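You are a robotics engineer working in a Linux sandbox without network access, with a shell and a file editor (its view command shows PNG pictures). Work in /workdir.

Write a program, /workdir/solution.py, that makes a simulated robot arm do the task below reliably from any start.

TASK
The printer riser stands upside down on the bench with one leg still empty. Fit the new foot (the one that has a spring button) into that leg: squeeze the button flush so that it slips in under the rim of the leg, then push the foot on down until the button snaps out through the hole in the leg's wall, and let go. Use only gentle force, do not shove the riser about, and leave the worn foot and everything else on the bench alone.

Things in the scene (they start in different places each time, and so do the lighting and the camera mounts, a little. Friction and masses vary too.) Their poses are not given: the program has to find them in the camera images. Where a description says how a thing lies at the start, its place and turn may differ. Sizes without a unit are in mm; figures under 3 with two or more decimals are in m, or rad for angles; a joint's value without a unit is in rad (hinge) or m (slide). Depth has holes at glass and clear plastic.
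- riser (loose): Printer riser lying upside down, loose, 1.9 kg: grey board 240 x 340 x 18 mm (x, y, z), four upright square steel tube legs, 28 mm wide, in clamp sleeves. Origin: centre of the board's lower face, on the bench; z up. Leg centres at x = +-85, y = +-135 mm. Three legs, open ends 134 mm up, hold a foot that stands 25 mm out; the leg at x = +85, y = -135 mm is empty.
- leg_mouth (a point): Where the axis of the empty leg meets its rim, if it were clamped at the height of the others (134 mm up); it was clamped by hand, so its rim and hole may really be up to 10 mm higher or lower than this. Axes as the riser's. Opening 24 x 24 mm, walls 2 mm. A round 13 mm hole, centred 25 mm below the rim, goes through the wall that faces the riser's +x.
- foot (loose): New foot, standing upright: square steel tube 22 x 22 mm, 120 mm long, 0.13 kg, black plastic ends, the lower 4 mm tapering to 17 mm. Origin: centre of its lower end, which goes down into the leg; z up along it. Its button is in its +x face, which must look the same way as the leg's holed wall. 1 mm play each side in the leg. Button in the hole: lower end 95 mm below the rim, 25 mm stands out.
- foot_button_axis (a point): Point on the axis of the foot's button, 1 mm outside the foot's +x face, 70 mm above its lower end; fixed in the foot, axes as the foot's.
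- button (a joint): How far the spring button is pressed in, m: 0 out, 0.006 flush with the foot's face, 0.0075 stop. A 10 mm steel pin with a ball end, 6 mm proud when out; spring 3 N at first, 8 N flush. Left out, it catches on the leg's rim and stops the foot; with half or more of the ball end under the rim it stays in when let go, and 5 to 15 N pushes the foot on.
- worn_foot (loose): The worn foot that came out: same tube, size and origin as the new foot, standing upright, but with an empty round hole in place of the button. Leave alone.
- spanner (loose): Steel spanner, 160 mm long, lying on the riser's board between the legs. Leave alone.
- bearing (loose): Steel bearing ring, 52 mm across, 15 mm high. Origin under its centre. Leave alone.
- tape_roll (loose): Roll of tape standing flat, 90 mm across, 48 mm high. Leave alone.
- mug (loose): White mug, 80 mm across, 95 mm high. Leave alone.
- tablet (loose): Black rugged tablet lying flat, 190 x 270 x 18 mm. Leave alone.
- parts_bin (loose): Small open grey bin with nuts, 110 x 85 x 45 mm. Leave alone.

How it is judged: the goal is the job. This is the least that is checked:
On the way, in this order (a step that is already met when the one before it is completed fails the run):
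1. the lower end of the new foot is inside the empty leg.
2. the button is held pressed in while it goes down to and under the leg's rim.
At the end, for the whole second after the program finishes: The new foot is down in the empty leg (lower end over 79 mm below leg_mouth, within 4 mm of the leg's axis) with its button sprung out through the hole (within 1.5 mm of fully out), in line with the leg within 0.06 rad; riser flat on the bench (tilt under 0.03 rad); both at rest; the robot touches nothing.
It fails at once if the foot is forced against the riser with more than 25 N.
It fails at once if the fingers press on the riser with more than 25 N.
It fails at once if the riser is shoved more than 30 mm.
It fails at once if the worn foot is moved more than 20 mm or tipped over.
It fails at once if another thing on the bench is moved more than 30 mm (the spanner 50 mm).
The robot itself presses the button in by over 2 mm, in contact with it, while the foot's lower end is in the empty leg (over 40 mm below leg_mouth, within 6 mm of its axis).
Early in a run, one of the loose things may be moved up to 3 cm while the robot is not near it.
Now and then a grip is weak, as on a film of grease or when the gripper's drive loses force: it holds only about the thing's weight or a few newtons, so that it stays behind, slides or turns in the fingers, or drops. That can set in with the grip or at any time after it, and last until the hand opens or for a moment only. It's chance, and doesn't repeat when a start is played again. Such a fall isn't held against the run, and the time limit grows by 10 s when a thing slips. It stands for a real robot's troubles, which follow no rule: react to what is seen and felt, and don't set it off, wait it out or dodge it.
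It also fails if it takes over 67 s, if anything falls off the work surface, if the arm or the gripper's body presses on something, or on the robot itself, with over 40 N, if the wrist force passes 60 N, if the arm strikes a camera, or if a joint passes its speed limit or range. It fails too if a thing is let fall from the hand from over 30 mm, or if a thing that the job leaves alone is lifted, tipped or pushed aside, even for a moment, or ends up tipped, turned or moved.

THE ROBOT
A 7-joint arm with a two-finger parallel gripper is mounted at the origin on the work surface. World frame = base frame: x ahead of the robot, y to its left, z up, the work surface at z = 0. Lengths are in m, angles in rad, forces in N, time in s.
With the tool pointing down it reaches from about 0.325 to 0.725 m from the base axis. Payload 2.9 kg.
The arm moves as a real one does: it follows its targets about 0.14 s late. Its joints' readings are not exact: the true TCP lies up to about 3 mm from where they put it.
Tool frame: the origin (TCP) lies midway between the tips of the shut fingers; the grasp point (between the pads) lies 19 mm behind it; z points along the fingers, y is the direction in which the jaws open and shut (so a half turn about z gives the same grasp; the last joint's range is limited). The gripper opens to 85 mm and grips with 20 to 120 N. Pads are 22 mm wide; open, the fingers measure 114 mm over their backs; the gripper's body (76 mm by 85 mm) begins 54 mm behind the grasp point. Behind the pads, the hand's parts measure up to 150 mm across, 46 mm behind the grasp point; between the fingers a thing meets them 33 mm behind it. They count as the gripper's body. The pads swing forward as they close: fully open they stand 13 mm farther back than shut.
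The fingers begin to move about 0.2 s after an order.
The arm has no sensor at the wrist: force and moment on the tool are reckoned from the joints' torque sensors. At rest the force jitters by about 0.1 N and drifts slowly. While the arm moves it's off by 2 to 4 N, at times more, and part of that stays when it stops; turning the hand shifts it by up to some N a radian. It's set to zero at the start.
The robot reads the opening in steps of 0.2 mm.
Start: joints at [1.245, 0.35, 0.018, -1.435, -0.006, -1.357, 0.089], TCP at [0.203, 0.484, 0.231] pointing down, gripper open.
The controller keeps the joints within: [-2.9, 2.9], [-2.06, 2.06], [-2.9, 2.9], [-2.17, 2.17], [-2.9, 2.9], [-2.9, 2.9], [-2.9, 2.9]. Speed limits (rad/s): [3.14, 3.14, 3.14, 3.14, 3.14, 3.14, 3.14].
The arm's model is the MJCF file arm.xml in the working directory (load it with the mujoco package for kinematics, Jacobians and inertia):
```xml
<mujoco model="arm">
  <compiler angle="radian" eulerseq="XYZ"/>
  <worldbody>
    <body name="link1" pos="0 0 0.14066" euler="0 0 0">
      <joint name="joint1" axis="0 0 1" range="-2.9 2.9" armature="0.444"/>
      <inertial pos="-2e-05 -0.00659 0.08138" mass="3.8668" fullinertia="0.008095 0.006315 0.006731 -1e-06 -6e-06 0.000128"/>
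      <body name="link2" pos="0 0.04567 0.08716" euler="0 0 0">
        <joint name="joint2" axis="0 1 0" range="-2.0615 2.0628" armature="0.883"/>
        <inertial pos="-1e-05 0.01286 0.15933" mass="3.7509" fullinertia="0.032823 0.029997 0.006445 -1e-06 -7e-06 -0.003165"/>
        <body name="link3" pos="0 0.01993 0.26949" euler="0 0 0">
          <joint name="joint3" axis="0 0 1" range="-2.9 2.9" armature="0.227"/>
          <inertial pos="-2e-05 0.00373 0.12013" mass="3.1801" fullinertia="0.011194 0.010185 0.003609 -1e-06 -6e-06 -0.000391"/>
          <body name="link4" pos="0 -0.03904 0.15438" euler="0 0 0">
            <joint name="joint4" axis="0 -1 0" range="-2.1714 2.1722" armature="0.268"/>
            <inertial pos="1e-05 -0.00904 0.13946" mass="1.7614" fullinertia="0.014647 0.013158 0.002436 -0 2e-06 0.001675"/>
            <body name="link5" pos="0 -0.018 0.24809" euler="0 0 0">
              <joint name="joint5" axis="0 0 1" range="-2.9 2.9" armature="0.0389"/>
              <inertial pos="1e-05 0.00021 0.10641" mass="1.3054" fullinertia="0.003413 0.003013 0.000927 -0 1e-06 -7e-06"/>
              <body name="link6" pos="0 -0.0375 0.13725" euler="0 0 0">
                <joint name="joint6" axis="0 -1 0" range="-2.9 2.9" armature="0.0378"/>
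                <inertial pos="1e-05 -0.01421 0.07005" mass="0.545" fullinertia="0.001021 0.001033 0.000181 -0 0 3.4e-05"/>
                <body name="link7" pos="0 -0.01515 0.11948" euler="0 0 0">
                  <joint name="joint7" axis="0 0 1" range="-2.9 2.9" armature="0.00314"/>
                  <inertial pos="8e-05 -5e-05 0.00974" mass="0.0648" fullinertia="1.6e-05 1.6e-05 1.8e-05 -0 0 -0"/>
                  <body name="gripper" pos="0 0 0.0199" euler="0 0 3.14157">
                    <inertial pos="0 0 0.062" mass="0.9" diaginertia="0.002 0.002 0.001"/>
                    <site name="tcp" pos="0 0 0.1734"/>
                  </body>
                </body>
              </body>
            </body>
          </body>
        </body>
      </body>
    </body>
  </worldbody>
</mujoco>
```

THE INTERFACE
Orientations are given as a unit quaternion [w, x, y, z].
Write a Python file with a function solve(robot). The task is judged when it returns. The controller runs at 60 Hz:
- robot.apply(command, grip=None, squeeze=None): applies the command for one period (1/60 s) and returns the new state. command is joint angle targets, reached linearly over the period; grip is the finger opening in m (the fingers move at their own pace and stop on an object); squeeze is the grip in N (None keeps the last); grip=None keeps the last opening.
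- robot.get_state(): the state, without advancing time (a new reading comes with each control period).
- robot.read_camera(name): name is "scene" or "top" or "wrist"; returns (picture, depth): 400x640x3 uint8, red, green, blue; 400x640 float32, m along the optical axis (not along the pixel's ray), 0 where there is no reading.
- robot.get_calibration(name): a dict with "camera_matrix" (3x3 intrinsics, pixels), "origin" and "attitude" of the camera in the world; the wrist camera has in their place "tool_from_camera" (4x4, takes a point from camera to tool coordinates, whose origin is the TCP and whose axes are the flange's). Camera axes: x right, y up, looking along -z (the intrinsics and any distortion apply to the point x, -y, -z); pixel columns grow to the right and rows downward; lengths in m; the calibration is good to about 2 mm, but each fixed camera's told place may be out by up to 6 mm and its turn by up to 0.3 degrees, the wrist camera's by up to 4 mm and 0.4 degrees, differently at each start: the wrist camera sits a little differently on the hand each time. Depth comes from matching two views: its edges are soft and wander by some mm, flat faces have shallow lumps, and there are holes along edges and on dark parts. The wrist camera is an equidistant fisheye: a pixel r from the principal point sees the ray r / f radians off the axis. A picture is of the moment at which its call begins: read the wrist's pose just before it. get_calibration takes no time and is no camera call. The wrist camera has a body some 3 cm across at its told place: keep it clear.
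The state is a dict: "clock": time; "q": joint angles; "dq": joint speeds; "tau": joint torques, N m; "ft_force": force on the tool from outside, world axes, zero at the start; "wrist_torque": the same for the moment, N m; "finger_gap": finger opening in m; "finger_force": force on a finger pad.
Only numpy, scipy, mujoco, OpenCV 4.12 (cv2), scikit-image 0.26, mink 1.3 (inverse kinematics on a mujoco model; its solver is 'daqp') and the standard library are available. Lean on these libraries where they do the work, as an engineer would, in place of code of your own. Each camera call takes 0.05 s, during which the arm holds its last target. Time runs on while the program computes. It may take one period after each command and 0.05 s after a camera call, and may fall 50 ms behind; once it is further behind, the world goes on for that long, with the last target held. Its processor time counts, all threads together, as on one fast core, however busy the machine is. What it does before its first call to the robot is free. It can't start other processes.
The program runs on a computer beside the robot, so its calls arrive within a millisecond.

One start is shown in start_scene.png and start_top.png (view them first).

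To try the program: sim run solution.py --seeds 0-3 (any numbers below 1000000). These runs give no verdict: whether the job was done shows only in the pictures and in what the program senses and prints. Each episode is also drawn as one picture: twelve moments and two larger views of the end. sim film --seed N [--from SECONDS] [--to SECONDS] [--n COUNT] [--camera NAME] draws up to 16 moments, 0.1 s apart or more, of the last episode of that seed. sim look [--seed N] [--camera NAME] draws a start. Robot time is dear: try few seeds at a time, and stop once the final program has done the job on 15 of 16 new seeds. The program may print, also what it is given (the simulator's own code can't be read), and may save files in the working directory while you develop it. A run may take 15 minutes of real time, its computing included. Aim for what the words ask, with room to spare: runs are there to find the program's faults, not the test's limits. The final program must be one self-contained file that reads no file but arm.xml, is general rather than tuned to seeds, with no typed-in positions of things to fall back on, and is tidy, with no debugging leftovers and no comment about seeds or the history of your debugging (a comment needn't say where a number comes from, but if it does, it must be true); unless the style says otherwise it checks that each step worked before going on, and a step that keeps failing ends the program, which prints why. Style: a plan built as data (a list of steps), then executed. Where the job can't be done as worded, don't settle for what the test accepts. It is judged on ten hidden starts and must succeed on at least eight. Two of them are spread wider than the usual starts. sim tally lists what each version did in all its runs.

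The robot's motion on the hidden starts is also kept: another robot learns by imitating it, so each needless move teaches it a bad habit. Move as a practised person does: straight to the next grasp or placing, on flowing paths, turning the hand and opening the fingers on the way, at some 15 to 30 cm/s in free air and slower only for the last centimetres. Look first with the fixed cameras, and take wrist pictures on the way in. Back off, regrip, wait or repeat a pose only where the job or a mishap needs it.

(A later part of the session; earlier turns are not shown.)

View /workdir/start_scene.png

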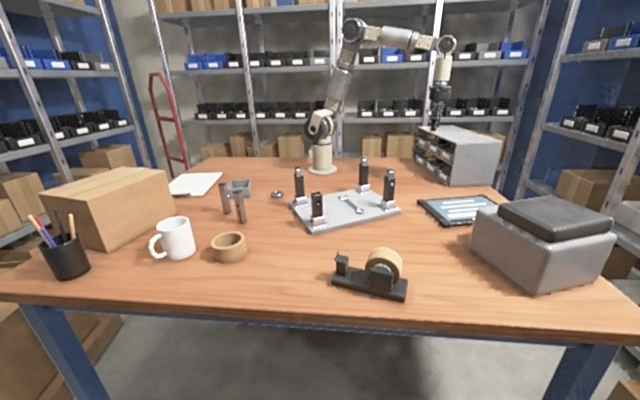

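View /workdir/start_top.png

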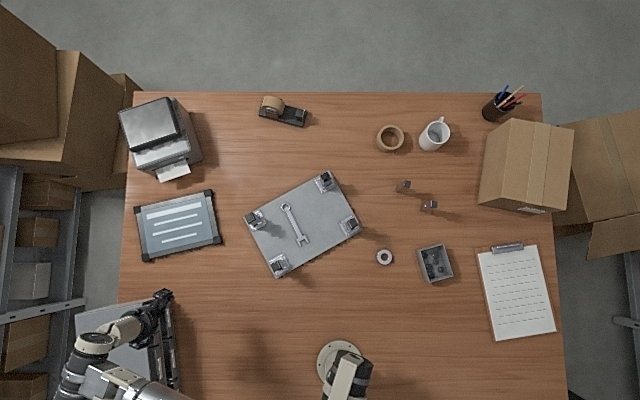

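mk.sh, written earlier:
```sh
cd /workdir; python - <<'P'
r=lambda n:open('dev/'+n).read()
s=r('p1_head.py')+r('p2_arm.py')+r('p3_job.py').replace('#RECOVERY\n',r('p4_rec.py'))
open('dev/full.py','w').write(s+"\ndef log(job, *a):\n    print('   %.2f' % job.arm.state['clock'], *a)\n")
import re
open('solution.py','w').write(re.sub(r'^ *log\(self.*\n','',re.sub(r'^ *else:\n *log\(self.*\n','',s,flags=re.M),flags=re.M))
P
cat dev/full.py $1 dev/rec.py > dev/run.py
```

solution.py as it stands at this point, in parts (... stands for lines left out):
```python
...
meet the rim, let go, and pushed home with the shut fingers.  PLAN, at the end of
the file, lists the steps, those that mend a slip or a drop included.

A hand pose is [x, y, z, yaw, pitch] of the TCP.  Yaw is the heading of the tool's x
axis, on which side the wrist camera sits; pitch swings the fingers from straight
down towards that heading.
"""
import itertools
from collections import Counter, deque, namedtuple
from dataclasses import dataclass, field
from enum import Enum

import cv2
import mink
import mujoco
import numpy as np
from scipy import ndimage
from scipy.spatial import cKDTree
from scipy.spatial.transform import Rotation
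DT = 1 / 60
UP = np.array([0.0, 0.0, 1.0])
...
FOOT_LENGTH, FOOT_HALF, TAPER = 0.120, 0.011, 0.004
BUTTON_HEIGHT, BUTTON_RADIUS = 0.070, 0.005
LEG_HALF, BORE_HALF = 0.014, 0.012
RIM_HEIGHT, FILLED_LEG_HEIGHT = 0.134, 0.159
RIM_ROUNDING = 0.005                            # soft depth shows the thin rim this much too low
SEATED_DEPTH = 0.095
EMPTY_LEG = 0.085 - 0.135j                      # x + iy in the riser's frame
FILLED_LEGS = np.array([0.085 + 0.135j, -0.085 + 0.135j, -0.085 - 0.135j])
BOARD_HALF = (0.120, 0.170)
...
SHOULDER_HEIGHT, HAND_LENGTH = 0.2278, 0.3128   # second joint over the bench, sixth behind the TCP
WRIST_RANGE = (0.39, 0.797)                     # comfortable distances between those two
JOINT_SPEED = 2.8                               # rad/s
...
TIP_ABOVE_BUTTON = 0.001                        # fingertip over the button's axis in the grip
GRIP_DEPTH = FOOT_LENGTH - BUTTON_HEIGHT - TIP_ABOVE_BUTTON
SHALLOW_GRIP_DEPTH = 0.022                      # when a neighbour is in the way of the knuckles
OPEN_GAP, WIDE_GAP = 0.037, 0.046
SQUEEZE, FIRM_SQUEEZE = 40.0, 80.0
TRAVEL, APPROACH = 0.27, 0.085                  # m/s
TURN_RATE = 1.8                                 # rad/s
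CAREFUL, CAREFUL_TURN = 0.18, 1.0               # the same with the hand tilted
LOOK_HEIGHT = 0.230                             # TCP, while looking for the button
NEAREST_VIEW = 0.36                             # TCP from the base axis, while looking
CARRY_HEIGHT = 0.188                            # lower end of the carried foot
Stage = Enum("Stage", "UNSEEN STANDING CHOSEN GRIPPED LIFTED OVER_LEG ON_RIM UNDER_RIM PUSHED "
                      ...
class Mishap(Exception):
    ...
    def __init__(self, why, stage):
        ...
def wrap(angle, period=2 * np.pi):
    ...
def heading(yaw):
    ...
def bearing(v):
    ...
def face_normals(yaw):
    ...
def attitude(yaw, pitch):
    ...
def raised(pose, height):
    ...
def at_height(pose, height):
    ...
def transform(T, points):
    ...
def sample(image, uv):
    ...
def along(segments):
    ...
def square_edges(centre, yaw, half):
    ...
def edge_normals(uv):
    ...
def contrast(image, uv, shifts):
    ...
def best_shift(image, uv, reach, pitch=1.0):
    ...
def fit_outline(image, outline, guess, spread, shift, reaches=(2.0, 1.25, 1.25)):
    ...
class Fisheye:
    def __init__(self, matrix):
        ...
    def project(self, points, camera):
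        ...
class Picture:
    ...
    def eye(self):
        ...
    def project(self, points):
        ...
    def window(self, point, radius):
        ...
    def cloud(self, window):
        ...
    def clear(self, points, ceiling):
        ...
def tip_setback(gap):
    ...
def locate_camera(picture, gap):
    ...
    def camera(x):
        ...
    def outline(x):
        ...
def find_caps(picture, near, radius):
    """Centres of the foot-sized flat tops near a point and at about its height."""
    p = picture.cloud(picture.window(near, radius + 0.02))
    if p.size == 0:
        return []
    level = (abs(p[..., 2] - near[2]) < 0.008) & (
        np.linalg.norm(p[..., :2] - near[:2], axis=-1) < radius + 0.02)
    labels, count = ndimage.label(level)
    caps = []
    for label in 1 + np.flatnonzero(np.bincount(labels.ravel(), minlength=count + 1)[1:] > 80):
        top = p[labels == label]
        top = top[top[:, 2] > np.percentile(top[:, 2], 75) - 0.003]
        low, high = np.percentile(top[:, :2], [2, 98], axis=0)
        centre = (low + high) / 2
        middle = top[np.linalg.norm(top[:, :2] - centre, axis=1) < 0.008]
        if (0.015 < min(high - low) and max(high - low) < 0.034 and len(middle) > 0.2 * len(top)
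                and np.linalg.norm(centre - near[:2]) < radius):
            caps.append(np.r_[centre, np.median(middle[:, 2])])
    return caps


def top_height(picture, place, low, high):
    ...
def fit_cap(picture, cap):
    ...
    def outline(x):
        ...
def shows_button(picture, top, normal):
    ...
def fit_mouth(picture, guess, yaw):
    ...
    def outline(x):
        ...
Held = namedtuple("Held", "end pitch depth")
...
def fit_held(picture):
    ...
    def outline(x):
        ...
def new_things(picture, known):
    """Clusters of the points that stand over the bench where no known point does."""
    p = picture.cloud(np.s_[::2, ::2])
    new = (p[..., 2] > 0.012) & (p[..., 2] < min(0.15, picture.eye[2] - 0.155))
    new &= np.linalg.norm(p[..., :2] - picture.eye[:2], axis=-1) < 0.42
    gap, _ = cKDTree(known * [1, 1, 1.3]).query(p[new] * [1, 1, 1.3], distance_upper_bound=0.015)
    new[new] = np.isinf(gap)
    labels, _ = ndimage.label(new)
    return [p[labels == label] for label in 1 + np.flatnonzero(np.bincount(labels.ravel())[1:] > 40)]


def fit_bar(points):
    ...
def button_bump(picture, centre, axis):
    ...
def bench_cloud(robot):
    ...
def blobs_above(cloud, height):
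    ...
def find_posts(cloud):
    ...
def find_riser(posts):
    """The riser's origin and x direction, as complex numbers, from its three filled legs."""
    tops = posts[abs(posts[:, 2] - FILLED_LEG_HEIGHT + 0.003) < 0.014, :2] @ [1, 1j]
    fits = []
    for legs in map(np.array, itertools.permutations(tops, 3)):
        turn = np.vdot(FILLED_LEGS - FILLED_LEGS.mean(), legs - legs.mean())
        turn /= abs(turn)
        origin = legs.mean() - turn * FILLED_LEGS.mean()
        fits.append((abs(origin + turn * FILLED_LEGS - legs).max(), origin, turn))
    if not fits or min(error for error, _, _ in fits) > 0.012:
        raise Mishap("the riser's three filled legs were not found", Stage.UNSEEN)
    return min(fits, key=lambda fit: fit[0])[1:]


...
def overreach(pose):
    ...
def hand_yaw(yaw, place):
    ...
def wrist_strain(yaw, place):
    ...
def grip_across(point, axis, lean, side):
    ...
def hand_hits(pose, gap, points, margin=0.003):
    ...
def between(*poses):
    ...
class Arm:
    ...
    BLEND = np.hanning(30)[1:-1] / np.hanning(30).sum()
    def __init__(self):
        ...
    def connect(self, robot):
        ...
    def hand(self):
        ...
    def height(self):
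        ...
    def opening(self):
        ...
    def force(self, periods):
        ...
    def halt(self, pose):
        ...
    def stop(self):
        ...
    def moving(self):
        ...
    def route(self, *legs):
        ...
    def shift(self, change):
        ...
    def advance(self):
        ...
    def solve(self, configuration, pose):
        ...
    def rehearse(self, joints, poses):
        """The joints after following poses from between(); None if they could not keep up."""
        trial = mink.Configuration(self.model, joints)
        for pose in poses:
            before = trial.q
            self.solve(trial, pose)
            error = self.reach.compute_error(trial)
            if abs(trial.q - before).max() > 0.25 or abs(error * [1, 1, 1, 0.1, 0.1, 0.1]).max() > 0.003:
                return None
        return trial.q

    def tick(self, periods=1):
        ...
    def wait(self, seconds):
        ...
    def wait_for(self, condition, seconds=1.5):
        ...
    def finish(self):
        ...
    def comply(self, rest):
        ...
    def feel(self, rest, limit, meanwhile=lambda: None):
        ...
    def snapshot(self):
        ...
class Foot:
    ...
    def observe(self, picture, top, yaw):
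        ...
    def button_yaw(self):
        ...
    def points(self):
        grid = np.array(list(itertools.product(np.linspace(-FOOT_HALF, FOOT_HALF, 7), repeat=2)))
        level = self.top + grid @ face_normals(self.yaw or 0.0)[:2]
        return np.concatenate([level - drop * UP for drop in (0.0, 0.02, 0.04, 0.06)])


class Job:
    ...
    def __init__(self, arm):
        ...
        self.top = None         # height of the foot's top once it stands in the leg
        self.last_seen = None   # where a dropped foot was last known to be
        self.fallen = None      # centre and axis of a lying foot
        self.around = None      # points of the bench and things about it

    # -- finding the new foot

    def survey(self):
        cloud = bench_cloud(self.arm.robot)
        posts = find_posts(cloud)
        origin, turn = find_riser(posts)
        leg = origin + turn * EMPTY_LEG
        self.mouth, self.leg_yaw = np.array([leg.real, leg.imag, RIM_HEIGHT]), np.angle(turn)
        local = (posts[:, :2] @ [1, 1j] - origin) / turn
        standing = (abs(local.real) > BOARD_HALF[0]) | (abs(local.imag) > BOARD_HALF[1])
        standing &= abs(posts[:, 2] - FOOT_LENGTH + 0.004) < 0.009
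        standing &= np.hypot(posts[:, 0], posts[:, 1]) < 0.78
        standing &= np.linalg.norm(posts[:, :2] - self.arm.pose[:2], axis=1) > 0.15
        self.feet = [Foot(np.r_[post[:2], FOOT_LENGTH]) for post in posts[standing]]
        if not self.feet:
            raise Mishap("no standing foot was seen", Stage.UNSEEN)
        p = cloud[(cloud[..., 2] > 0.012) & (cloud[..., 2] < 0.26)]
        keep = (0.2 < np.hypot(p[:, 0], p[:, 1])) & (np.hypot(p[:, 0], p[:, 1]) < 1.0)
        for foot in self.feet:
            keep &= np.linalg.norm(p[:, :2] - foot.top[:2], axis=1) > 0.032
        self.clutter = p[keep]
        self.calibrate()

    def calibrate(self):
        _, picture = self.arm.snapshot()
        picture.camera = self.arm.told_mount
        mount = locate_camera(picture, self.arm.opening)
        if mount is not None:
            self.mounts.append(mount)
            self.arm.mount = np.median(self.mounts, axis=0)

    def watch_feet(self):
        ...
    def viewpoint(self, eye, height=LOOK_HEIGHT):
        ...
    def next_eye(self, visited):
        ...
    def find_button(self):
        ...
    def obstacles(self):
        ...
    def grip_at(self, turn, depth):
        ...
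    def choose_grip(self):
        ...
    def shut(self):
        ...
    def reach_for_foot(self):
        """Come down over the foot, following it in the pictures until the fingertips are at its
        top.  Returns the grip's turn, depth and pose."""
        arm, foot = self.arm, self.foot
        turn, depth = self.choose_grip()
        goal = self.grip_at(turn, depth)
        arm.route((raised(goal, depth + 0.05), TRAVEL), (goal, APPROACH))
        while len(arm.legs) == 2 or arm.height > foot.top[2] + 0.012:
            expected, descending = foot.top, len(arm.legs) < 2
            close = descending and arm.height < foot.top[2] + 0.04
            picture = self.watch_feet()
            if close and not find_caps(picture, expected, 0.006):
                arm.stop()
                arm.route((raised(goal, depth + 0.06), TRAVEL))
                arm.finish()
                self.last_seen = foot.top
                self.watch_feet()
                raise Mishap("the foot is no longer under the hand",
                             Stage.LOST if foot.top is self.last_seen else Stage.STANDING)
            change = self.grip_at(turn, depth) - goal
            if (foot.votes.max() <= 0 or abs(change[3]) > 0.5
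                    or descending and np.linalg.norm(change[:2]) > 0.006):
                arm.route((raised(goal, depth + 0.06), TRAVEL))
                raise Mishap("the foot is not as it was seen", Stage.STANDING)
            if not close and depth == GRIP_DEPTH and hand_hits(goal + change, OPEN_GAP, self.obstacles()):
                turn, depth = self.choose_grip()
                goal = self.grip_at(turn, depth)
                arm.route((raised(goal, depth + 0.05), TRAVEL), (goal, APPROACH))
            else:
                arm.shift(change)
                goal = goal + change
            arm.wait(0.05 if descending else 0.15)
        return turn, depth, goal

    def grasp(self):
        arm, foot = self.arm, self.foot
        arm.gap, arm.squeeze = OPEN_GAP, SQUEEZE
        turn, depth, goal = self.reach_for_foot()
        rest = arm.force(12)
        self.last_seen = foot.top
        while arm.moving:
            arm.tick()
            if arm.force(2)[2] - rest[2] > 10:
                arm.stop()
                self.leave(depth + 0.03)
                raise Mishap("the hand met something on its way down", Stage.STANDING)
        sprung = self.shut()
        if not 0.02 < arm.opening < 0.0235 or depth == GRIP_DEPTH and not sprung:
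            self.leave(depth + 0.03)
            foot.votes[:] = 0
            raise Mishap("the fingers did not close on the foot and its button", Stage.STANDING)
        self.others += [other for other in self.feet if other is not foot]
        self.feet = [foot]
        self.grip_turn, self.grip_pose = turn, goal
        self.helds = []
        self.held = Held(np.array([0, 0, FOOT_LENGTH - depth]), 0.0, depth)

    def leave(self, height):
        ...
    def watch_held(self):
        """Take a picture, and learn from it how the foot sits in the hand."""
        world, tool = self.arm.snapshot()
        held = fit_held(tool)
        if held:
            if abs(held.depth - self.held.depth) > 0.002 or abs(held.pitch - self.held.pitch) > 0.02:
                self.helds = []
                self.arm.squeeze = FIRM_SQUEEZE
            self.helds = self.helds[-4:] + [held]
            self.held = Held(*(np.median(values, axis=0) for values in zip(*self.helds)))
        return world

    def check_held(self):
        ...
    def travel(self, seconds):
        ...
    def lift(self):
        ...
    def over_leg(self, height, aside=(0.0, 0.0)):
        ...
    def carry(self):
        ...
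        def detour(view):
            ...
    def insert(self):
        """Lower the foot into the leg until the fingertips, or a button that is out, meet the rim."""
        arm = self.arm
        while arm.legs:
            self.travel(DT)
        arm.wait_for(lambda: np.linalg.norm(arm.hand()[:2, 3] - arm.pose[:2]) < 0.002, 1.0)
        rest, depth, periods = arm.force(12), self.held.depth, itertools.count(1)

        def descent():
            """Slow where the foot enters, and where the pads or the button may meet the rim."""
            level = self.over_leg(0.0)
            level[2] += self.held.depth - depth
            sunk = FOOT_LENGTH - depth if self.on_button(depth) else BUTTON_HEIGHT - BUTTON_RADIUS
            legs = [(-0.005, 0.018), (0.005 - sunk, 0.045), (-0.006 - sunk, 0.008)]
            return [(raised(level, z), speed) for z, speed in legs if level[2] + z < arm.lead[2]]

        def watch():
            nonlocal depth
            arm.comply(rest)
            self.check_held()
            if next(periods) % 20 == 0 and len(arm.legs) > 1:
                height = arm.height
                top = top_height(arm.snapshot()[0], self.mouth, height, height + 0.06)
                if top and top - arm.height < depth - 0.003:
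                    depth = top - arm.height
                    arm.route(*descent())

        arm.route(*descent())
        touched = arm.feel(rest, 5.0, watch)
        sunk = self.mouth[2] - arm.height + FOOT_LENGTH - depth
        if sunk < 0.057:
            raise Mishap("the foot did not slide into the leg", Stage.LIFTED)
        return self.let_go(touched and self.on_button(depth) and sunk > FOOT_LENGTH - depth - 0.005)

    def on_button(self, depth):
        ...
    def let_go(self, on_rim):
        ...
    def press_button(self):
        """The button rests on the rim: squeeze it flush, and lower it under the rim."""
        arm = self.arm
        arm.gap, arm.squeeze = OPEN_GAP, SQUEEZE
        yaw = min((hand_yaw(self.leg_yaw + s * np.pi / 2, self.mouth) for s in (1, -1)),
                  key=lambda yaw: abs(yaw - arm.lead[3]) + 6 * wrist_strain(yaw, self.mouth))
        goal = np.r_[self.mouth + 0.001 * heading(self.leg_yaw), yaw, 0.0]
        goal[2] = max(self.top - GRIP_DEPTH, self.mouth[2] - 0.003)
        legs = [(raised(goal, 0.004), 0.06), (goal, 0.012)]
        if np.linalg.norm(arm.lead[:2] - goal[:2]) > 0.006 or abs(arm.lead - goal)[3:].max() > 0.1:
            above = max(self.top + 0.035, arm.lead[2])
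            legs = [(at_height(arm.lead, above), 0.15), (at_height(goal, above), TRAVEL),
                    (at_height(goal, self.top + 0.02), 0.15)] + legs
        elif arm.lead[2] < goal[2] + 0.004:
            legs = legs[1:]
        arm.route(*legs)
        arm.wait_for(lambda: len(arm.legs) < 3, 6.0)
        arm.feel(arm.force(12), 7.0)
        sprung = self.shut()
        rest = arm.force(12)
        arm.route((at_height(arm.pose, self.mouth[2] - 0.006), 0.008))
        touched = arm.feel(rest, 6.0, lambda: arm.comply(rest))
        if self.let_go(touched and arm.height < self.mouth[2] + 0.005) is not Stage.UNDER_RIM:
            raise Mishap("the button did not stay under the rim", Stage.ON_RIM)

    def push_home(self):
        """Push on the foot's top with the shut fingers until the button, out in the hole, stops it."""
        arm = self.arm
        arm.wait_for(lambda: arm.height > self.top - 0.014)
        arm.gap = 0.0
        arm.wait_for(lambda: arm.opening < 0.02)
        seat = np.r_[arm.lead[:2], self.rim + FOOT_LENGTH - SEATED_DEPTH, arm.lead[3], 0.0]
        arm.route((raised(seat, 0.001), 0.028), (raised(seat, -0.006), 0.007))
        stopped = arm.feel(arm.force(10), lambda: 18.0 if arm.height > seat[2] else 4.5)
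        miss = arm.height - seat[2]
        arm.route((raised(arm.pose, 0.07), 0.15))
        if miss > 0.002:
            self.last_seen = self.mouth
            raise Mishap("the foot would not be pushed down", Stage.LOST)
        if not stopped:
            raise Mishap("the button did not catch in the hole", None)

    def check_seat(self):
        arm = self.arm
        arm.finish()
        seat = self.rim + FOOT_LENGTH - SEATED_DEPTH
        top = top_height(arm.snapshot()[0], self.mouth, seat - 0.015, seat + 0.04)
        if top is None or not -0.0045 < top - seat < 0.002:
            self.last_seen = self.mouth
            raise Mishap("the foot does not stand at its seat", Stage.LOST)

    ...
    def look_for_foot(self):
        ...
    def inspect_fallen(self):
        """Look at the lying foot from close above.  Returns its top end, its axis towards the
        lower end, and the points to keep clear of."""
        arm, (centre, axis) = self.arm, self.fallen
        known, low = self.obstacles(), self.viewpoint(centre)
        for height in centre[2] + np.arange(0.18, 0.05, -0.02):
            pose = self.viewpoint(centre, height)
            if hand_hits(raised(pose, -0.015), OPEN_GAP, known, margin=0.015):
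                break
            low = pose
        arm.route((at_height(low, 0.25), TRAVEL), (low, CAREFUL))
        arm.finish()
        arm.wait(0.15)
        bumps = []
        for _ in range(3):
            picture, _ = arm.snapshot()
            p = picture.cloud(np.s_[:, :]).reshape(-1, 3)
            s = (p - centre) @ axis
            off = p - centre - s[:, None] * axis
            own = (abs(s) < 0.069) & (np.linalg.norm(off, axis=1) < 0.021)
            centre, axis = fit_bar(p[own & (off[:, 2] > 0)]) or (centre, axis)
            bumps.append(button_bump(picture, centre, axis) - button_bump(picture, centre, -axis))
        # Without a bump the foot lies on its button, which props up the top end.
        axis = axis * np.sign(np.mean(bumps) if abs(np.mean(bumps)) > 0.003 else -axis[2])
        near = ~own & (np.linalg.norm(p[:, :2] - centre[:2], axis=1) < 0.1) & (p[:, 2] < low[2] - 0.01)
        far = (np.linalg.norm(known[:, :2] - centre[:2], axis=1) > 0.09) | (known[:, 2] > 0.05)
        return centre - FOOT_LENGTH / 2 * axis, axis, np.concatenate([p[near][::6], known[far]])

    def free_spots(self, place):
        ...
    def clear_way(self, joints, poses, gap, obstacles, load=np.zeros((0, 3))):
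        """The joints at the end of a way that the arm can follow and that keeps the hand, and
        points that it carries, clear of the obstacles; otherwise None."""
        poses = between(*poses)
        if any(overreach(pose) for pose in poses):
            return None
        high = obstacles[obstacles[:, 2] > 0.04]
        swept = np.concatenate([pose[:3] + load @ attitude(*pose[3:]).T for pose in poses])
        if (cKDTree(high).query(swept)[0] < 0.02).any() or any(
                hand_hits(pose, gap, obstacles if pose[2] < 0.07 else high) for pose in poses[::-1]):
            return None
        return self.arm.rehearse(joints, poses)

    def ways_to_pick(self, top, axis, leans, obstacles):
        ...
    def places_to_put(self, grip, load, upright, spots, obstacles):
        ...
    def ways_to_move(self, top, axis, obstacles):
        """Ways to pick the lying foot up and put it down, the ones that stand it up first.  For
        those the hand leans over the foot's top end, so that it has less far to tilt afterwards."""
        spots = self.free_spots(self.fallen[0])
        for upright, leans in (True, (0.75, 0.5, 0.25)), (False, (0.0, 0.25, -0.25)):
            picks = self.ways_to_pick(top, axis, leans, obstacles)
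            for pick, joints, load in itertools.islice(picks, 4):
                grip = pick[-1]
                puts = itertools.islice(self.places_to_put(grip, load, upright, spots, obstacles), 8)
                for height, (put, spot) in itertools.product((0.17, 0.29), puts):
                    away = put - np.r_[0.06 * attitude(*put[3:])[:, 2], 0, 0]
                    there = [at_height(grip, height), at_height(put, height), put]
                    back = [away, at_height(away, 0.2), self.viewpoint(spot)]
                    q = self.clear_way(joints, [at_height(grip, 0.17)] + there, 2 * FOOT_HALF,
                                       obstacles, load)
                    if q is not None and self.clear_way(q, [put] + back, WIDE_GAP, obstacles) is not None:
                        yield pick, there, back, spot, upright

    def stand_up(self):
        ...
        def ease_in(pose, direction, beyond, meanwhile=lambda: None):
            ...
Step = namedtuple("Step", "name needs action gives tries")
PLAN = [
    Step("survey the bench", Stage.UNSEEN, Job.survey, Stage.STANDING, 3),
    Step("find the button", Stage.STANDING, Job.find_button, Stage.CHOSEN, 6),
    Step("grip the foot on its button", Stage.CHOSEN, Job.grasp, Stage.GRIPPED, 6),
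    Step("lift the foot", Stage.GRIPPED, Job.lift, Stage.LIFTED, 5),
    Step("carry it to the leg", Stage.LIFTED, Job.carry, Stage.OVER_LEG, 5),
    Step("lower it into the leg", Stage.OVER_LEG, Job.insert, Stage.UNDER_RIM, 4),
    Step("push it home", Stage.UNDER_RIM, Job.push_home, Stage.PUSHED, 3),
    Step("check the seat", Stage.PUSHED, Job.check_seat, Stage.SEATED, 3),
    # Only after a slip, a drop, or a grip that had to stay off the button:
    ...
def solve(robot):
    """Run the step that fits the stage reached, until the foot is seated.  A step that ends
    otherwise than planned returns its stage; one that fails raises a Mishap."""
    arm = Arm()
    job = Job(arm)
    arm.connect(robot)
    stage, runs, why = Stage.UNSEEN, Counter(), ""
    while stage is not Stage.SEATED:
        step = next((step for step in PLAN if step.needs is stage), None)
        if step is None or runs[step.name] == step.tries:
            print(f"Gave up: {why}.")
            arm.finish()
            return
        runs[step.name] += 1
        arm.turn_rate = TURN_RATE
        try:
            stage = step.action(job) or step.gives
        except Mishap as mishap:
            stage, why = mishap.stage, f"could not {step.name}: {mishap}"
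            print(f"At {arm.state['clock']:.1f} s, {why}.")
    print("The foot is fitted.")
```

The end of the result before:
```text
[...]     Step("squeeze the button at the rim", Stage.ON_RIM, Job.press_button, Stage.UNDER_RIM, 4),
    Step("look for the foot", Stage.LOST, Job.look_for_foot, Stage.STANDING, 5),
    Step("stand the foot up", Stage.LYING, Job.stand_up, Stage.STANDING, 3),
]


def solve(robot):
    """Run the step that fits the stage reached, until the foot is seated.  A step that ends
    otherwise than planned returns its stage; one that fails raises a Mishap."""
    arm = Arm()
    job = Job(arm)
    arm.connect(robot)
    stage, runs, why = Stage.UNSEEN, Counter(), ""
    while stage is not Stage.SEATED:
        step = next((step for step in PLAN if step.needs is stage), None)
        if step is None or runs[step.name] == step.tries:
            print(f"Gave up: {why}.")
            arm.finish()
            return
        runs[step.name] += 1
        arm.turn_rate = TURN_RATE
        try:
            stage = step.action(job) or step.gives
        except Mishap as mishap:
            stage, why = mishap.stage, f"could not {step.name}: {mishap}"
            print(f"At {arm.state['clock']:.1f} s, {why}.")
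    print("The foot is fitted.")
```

```bash
cd /workdir && python - <<'E'
def sub(f,a,b):
    s=open(f).read(); assert s.count(a)==1,(f,a,s.count(a)); open(f,'w').write(s.replace(a,b))
h,a,j,r='dev/p1_head.py','dev/p2_arm.py','dev/p3_job.py','dev/p4_rec.py'
sub(j,'while len(arm.legs) == 2 or arm.height > foot.top[2] + 0.012:','while len(arm.legs) == 2 or arm.legs and arm.height > foot.top[2] + 0.012:')
sub(j,'''            if not close and depth == GRIP_DEPTH and hand_hits(goal + change, OPEN_GAP, self.obstacles()):
''','''            if (not close and depth == GRIP_DEPTH
                    and hand_hits(goal + change, OPEN_GAP, self.obstacles())):
''')
sub(j,'''        sprung = self.shut()
        log(self, 'regrip', sprung,''','''        self.shut()
        log(self, 'regrip',''')
sub(j,'''            if abs(held.depth - self.held.depth) > 0.002 or abs(held.pitch - self.held.pitch) > 0.02:
''','''            slid, turned = held.depth - self.held.depth, held.pitch - self.held.pitch
            if abs(slid) > 0.002 or abs(turned) > 0.02:
''')
sub(j,'"""Lower the foot into the leg until the fingertips, or a button that is out, meet the rim."""','"""Lower the foot into the leg until the fingertips or a loose button meet the rim."""')
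sub(j,'''"""Push on the foot's top with the shut fingers until the button, out in the hole, stops it."""''','''"""Push on the foot's top with shut fingers until the button, out in the hole, stops it."""''')
sub(j,'#RECOVERY\n\nStep','#RECOVERY\n\n\nStep')
sub(j,'''    stage, runs, why = Stage.UNSEEN, Counter(), ""
    while stage is not Stage.SEATED:
        step = next((step for step in PLAN if step.needs is stage), None)
        if step is None or runs[step.name] == step.tries:
            print(f"Gave up: {why}.")
''','''    stage, runs, why = Stage.UNSEEN, Counter(), ""
    while stage is not Stage.SEATED:
        step = next((step for step in PLAN if step.needs is stage), None)
        if step is None or runs[step.name] == step.tries:
            print(f"Gave up: {why}." if step is None else
                  f"Gave up after {step.tries} tries to {step.name}.  Last mishap: {why}.")
''')
sub(j,'''    def survey(self):
''','''    def survey(self):
        """Find the riser, the standing feet and the rest of the clutter with the top camera."""
''')
sub(j,'''    def grasp(self):
''','''    def grasp(self):
        """Grip the foot, and make sure by the feel of its spring that a pad is on the button."""
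''')
sub(j,'''    def check_seat(self):
''','''    def check_seat(self):
        """Look, once the hand is clear, that the foot stands as far out as a seated one does."""
''')
sub(j,'''    def calibrate(self):
''','''    def calibrate(self):
        """Refine the wrist camera's pose on the hand from a picture of the open fingers."""
''')
sub(h,'''    return [p[labels == label] for label in 1 + np.flatnonzero(np.bincount(labels.ravel())[1:] > 40)]
''','''    sizes = np.bincount(labels.ravel())[1:]
    return [p[labels == label] for label in 1 + np.flatnonzero(sizes > 40)]
''')
sub(a,'''            error = self.reach.compute_error(trial)
            if abs(trial.q - before).max() > 0.25 or abs(error * [1, 1, 1, 0.1, 0.1, 0.1]).max() > 0.003:
''','''            error = self.reach.compute_error(trial) * [1, 1, 1, 0.1, 0.1, 0.1]
            if abs(trial.q - before).max() > 0.25 or abs(error).max() > 0.003:
''')
sub(r,'''        near = ~own & (np.linalg.norm(p[:, :2] - centre[:2], axis=1) < 0.1) & (p[:, 2] < low[2] - 0.01)
''','''        near = np.linalg.norm(p[:, :2] - centre[:2], axis=1) < 0.1
        near &= ~own & (p[:, 2] < low[2] - 0.01)
''')
sub(r,'''                hand_hits(pose, gap, obstacles if pose[2] < 0.07 else high) for pose in poses[::-1]):''','''                hand_hits(pose, gap, obstacles if pose[2] < 0.07 else high) for pose in poses):''')
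sub(r,'''                puts = itertools.islice(self.places_to_put(grip, load, upright, spots, obstacles), 8)
                for height, (put, spot) in itertools.product((0.17, 0.29), puts):''','''                puts = self.places_to_put(grip, load, upright, spots, obstacles)
                for height, (put, spot) in itertools.product((0.17, 0.29), itertools.islice(puts, 8)):''')
sub(r,'''                    if q is not None and self.clear_way(q, [put] + back, WIDE_GAP, obstacles) is not None:
''','''                    if q is not None:
                        q = self.clear_way(q, [put] + back, WIDE_GAP, obstacles)
                    if q is not None:
''')
sub(r,"for height, (put, spot) in itertools.product((0.17, 0.29), itertools.islice(puts, 8)):","for height, (put, spot) in product((0.17, 0.29), islice(puts, 8)):")
import re
for f in (h,a,j,r):
    s=open(f).read(); s=s.replace('import itertools\n','').replace('itertools.count(','count(').replace('itertools.','')
    s=s.replace('from enum import Enum\n','from enum import Enum\nfrom itertools import count, islice, permutations, product\n')
    open(f,'w').write(s)
sub(h,'''    labels, count = ndimage.label(level)
    caps = []
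    for label in 1 + np.flatnonzero(np.bincount(labels.ravel(), minlength=count + 1)[1:] > 80):''','''    labels, _ = ndimage.label(level)
    caps = []
    for label in 1 + np.flatnonzero(np.bincount(labels.ravel())[1:] > 80):''')
E
sh dev/mk.sh; python -m pyflakes solution.py; awk 'length>100{print FILENAME": "FNR": "length}' solution.py; grep -n -i -e seed -e 'log(' -e debug -e 'open(' solution.py; sim run solution.py --seeds 32-35
```

```text
seed 32: ran (18.63 s, 0.1 s of it while the program computed)
  peaks (forces smoothed over 0.04 s; joint_speed as a share of its limit): {'wrist_N': 7.12, 'joint_speed': 0.4}
  printed:
    At 3.8 s, could not grip the foot on its button: the foot is not as it was seen.
    The foot is fitted.
seed 33: ran (17.37 s, 0.14 s of it while the program computed)
  peaks (forces smoothed over 0.04 s; joint_speed as a share of its limit): {'wrist_N': 7.22, 'joint_speed': 0.39}
  printed:
    The foot is fitted.
seed 34: ran (22.67 s, 0.07 s of it while the program computed)
  peaks (forces smoothed over 0.04 s; joint_speed as a share of its limit): {'wrist_N': 7.44, 'joint_speed': 0.38}
  printed:
    The foot is fitted.
seed 35: ran (18.59 s, 0.17 s of it while the program computed)
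  peaks (forces smoothed over 0.04 s; joint_speed as a share of its limit): {'wrist_N': 11.7, 'joint_speed': 0.99}
  printed:
    The foot is fitted.
seed 32 drawn, picture: /workdir/pics/film_83_32.png
seed 33 drawn, picture: /workdir/pics/film_83_33.png
seed 34 drawn, picture: /workdir/pics/film_83_34.png
seed 35 drawn, picture: /workdir/pics/film_83_35.png
4 run
```

View /workdir/pics/film_83_35.png

```bash
cd /workdir && sim run dev/run.py --seeds 35 2>&1 | grep -v -e drawn -e ' reach ' | cut -c1-250
```

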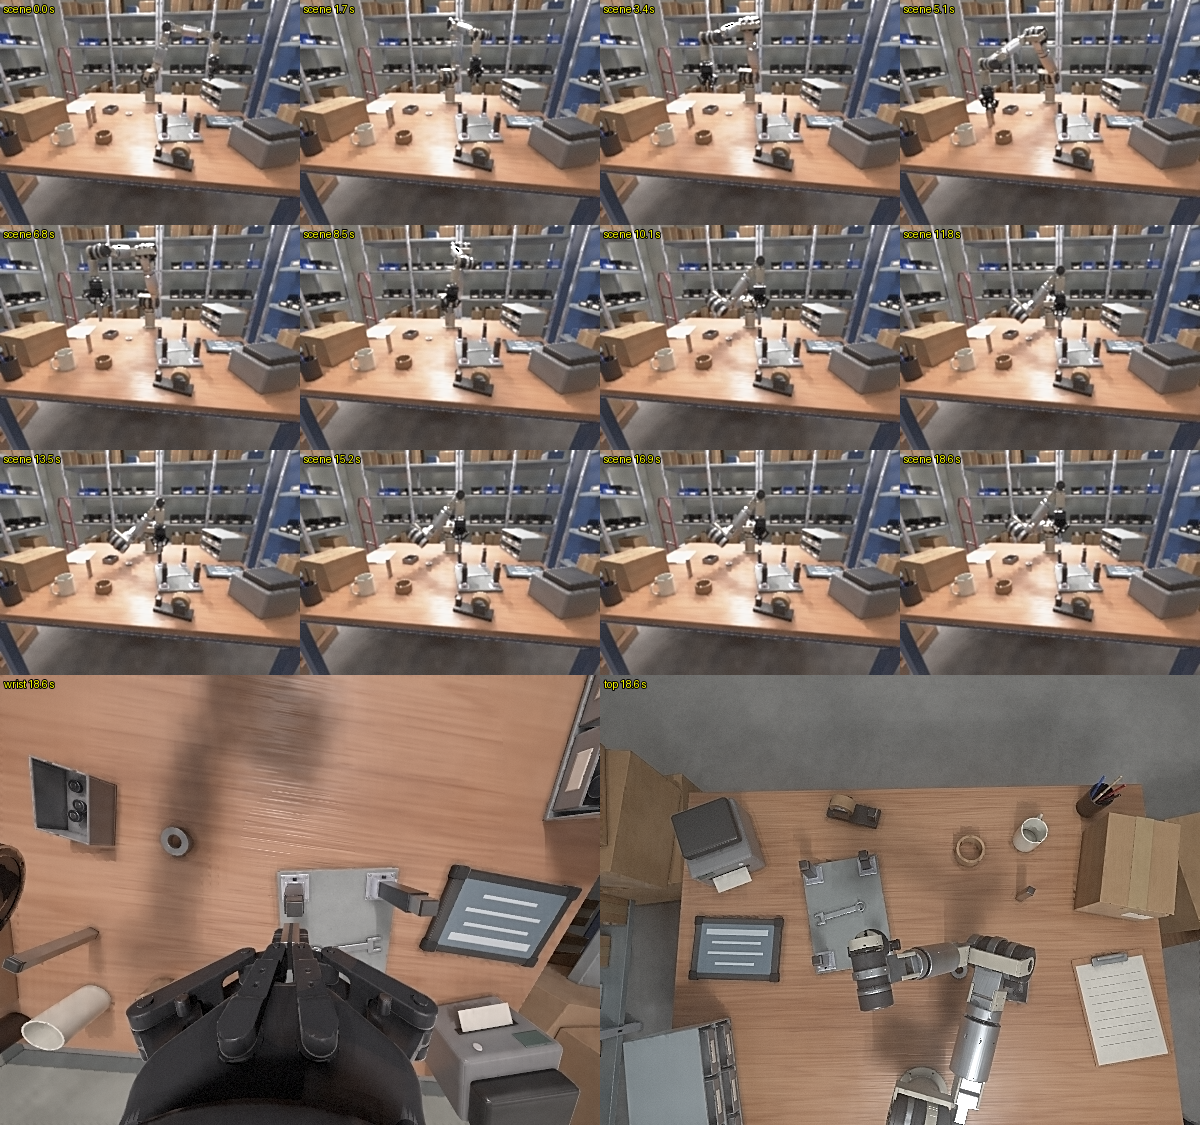

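```text
seed 35: ran (18.22 s)
  peaks (forces smoothed over 0.04 s; joint_speed as a share of its limit): {'wrist_N': 10.21, 'joint_speed': 1.04}
  printed:
    tag 0.37322
       0.07 [0.4107 0.1148 0.134 ] -1.4252024208948515 [array([ 0.5742, -0.3151,  0.12  ]), array([ 0.5049, -0.3189,  0.12  ])]
       2.52 found [(array([ 0.5734, -0.3169,  0.1161]), 1.057567292502259, array([-1., -1.,  0.,  0.])), (array([ 0.5272, -0.3236,  0.1163]), 1.4716958228211747, array([ 2., -1.,  0.,  0.]))]
       5.20 gripped 0.021581999999999997 True 0.04899999999999999 [ 0.0002 -0.0004  0.0006]
       5.68 SLID Held(end=array([0.0002, 0.0001, 0.0717]), pitch=0.032468513428222184, depth=0.04829266910880692) 42.37910717725754 0.09009348109972384
       6.13 SLID Held(end=array([-0.0013,  0.0004,  0.0718]), pitch=-0.003321569460910638, depth=0.04824257629473283) 83.11724200844765 0.17908877380449092
       7.72 mouth 0.139 [0.4121 0.1175 0.1266] -1.434 [-0.0012  0.0004  0.0717]
       8.03 mouth 0.078 [0.4115 0.1173 0.1266] -1.432 [-0.0012  0.0004  0.0717]
       8.27 mouth 0.065 [0.4111 0.1169 0.1267] -1.444 [-0.0012  0.0006  0.0717]
       8.38 mouth 0.074 [0.4115 0.1167 0.126 ] -1.426 [-0.0012  0.0006  0.0717]
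       8.50 mouth 0.072 [0.4115 0.1165 0.127 ] -1.426 [-0.0012  0.0006  0.0717]
       8.62 mouth 0.069 [0.4114 0.1166 0.1261] -1.423 [-0.0012  0.0006  0.0717]
       9.08 mouth 0.058 [0.4117 0.1164 0.1237] -1.456 [-0.0012  0.0006  0.0716]
       9.20 mouth 0.056 [0.4111 0.1159 0.1248] -1.444 [-0.0012  0.0006  0.0716]
       9.20 (0.05, (0, -0.037)) Held(end=array([-0.0012,  0.0006,  0.0716]), pitch=-0.004684391386027861, depth=0.048349882063440805)
       13.07 touch True tips - seen -0.0006988454666236599 sunk 0.07234896340318285 give [0. 0. 0.]
       13.58 let go True 0.04859726781382159
       16.00 pushed True 0.022544790789515157
       16.87 seat 0.022047480801621333
    The foot is fitted.
1 run
```

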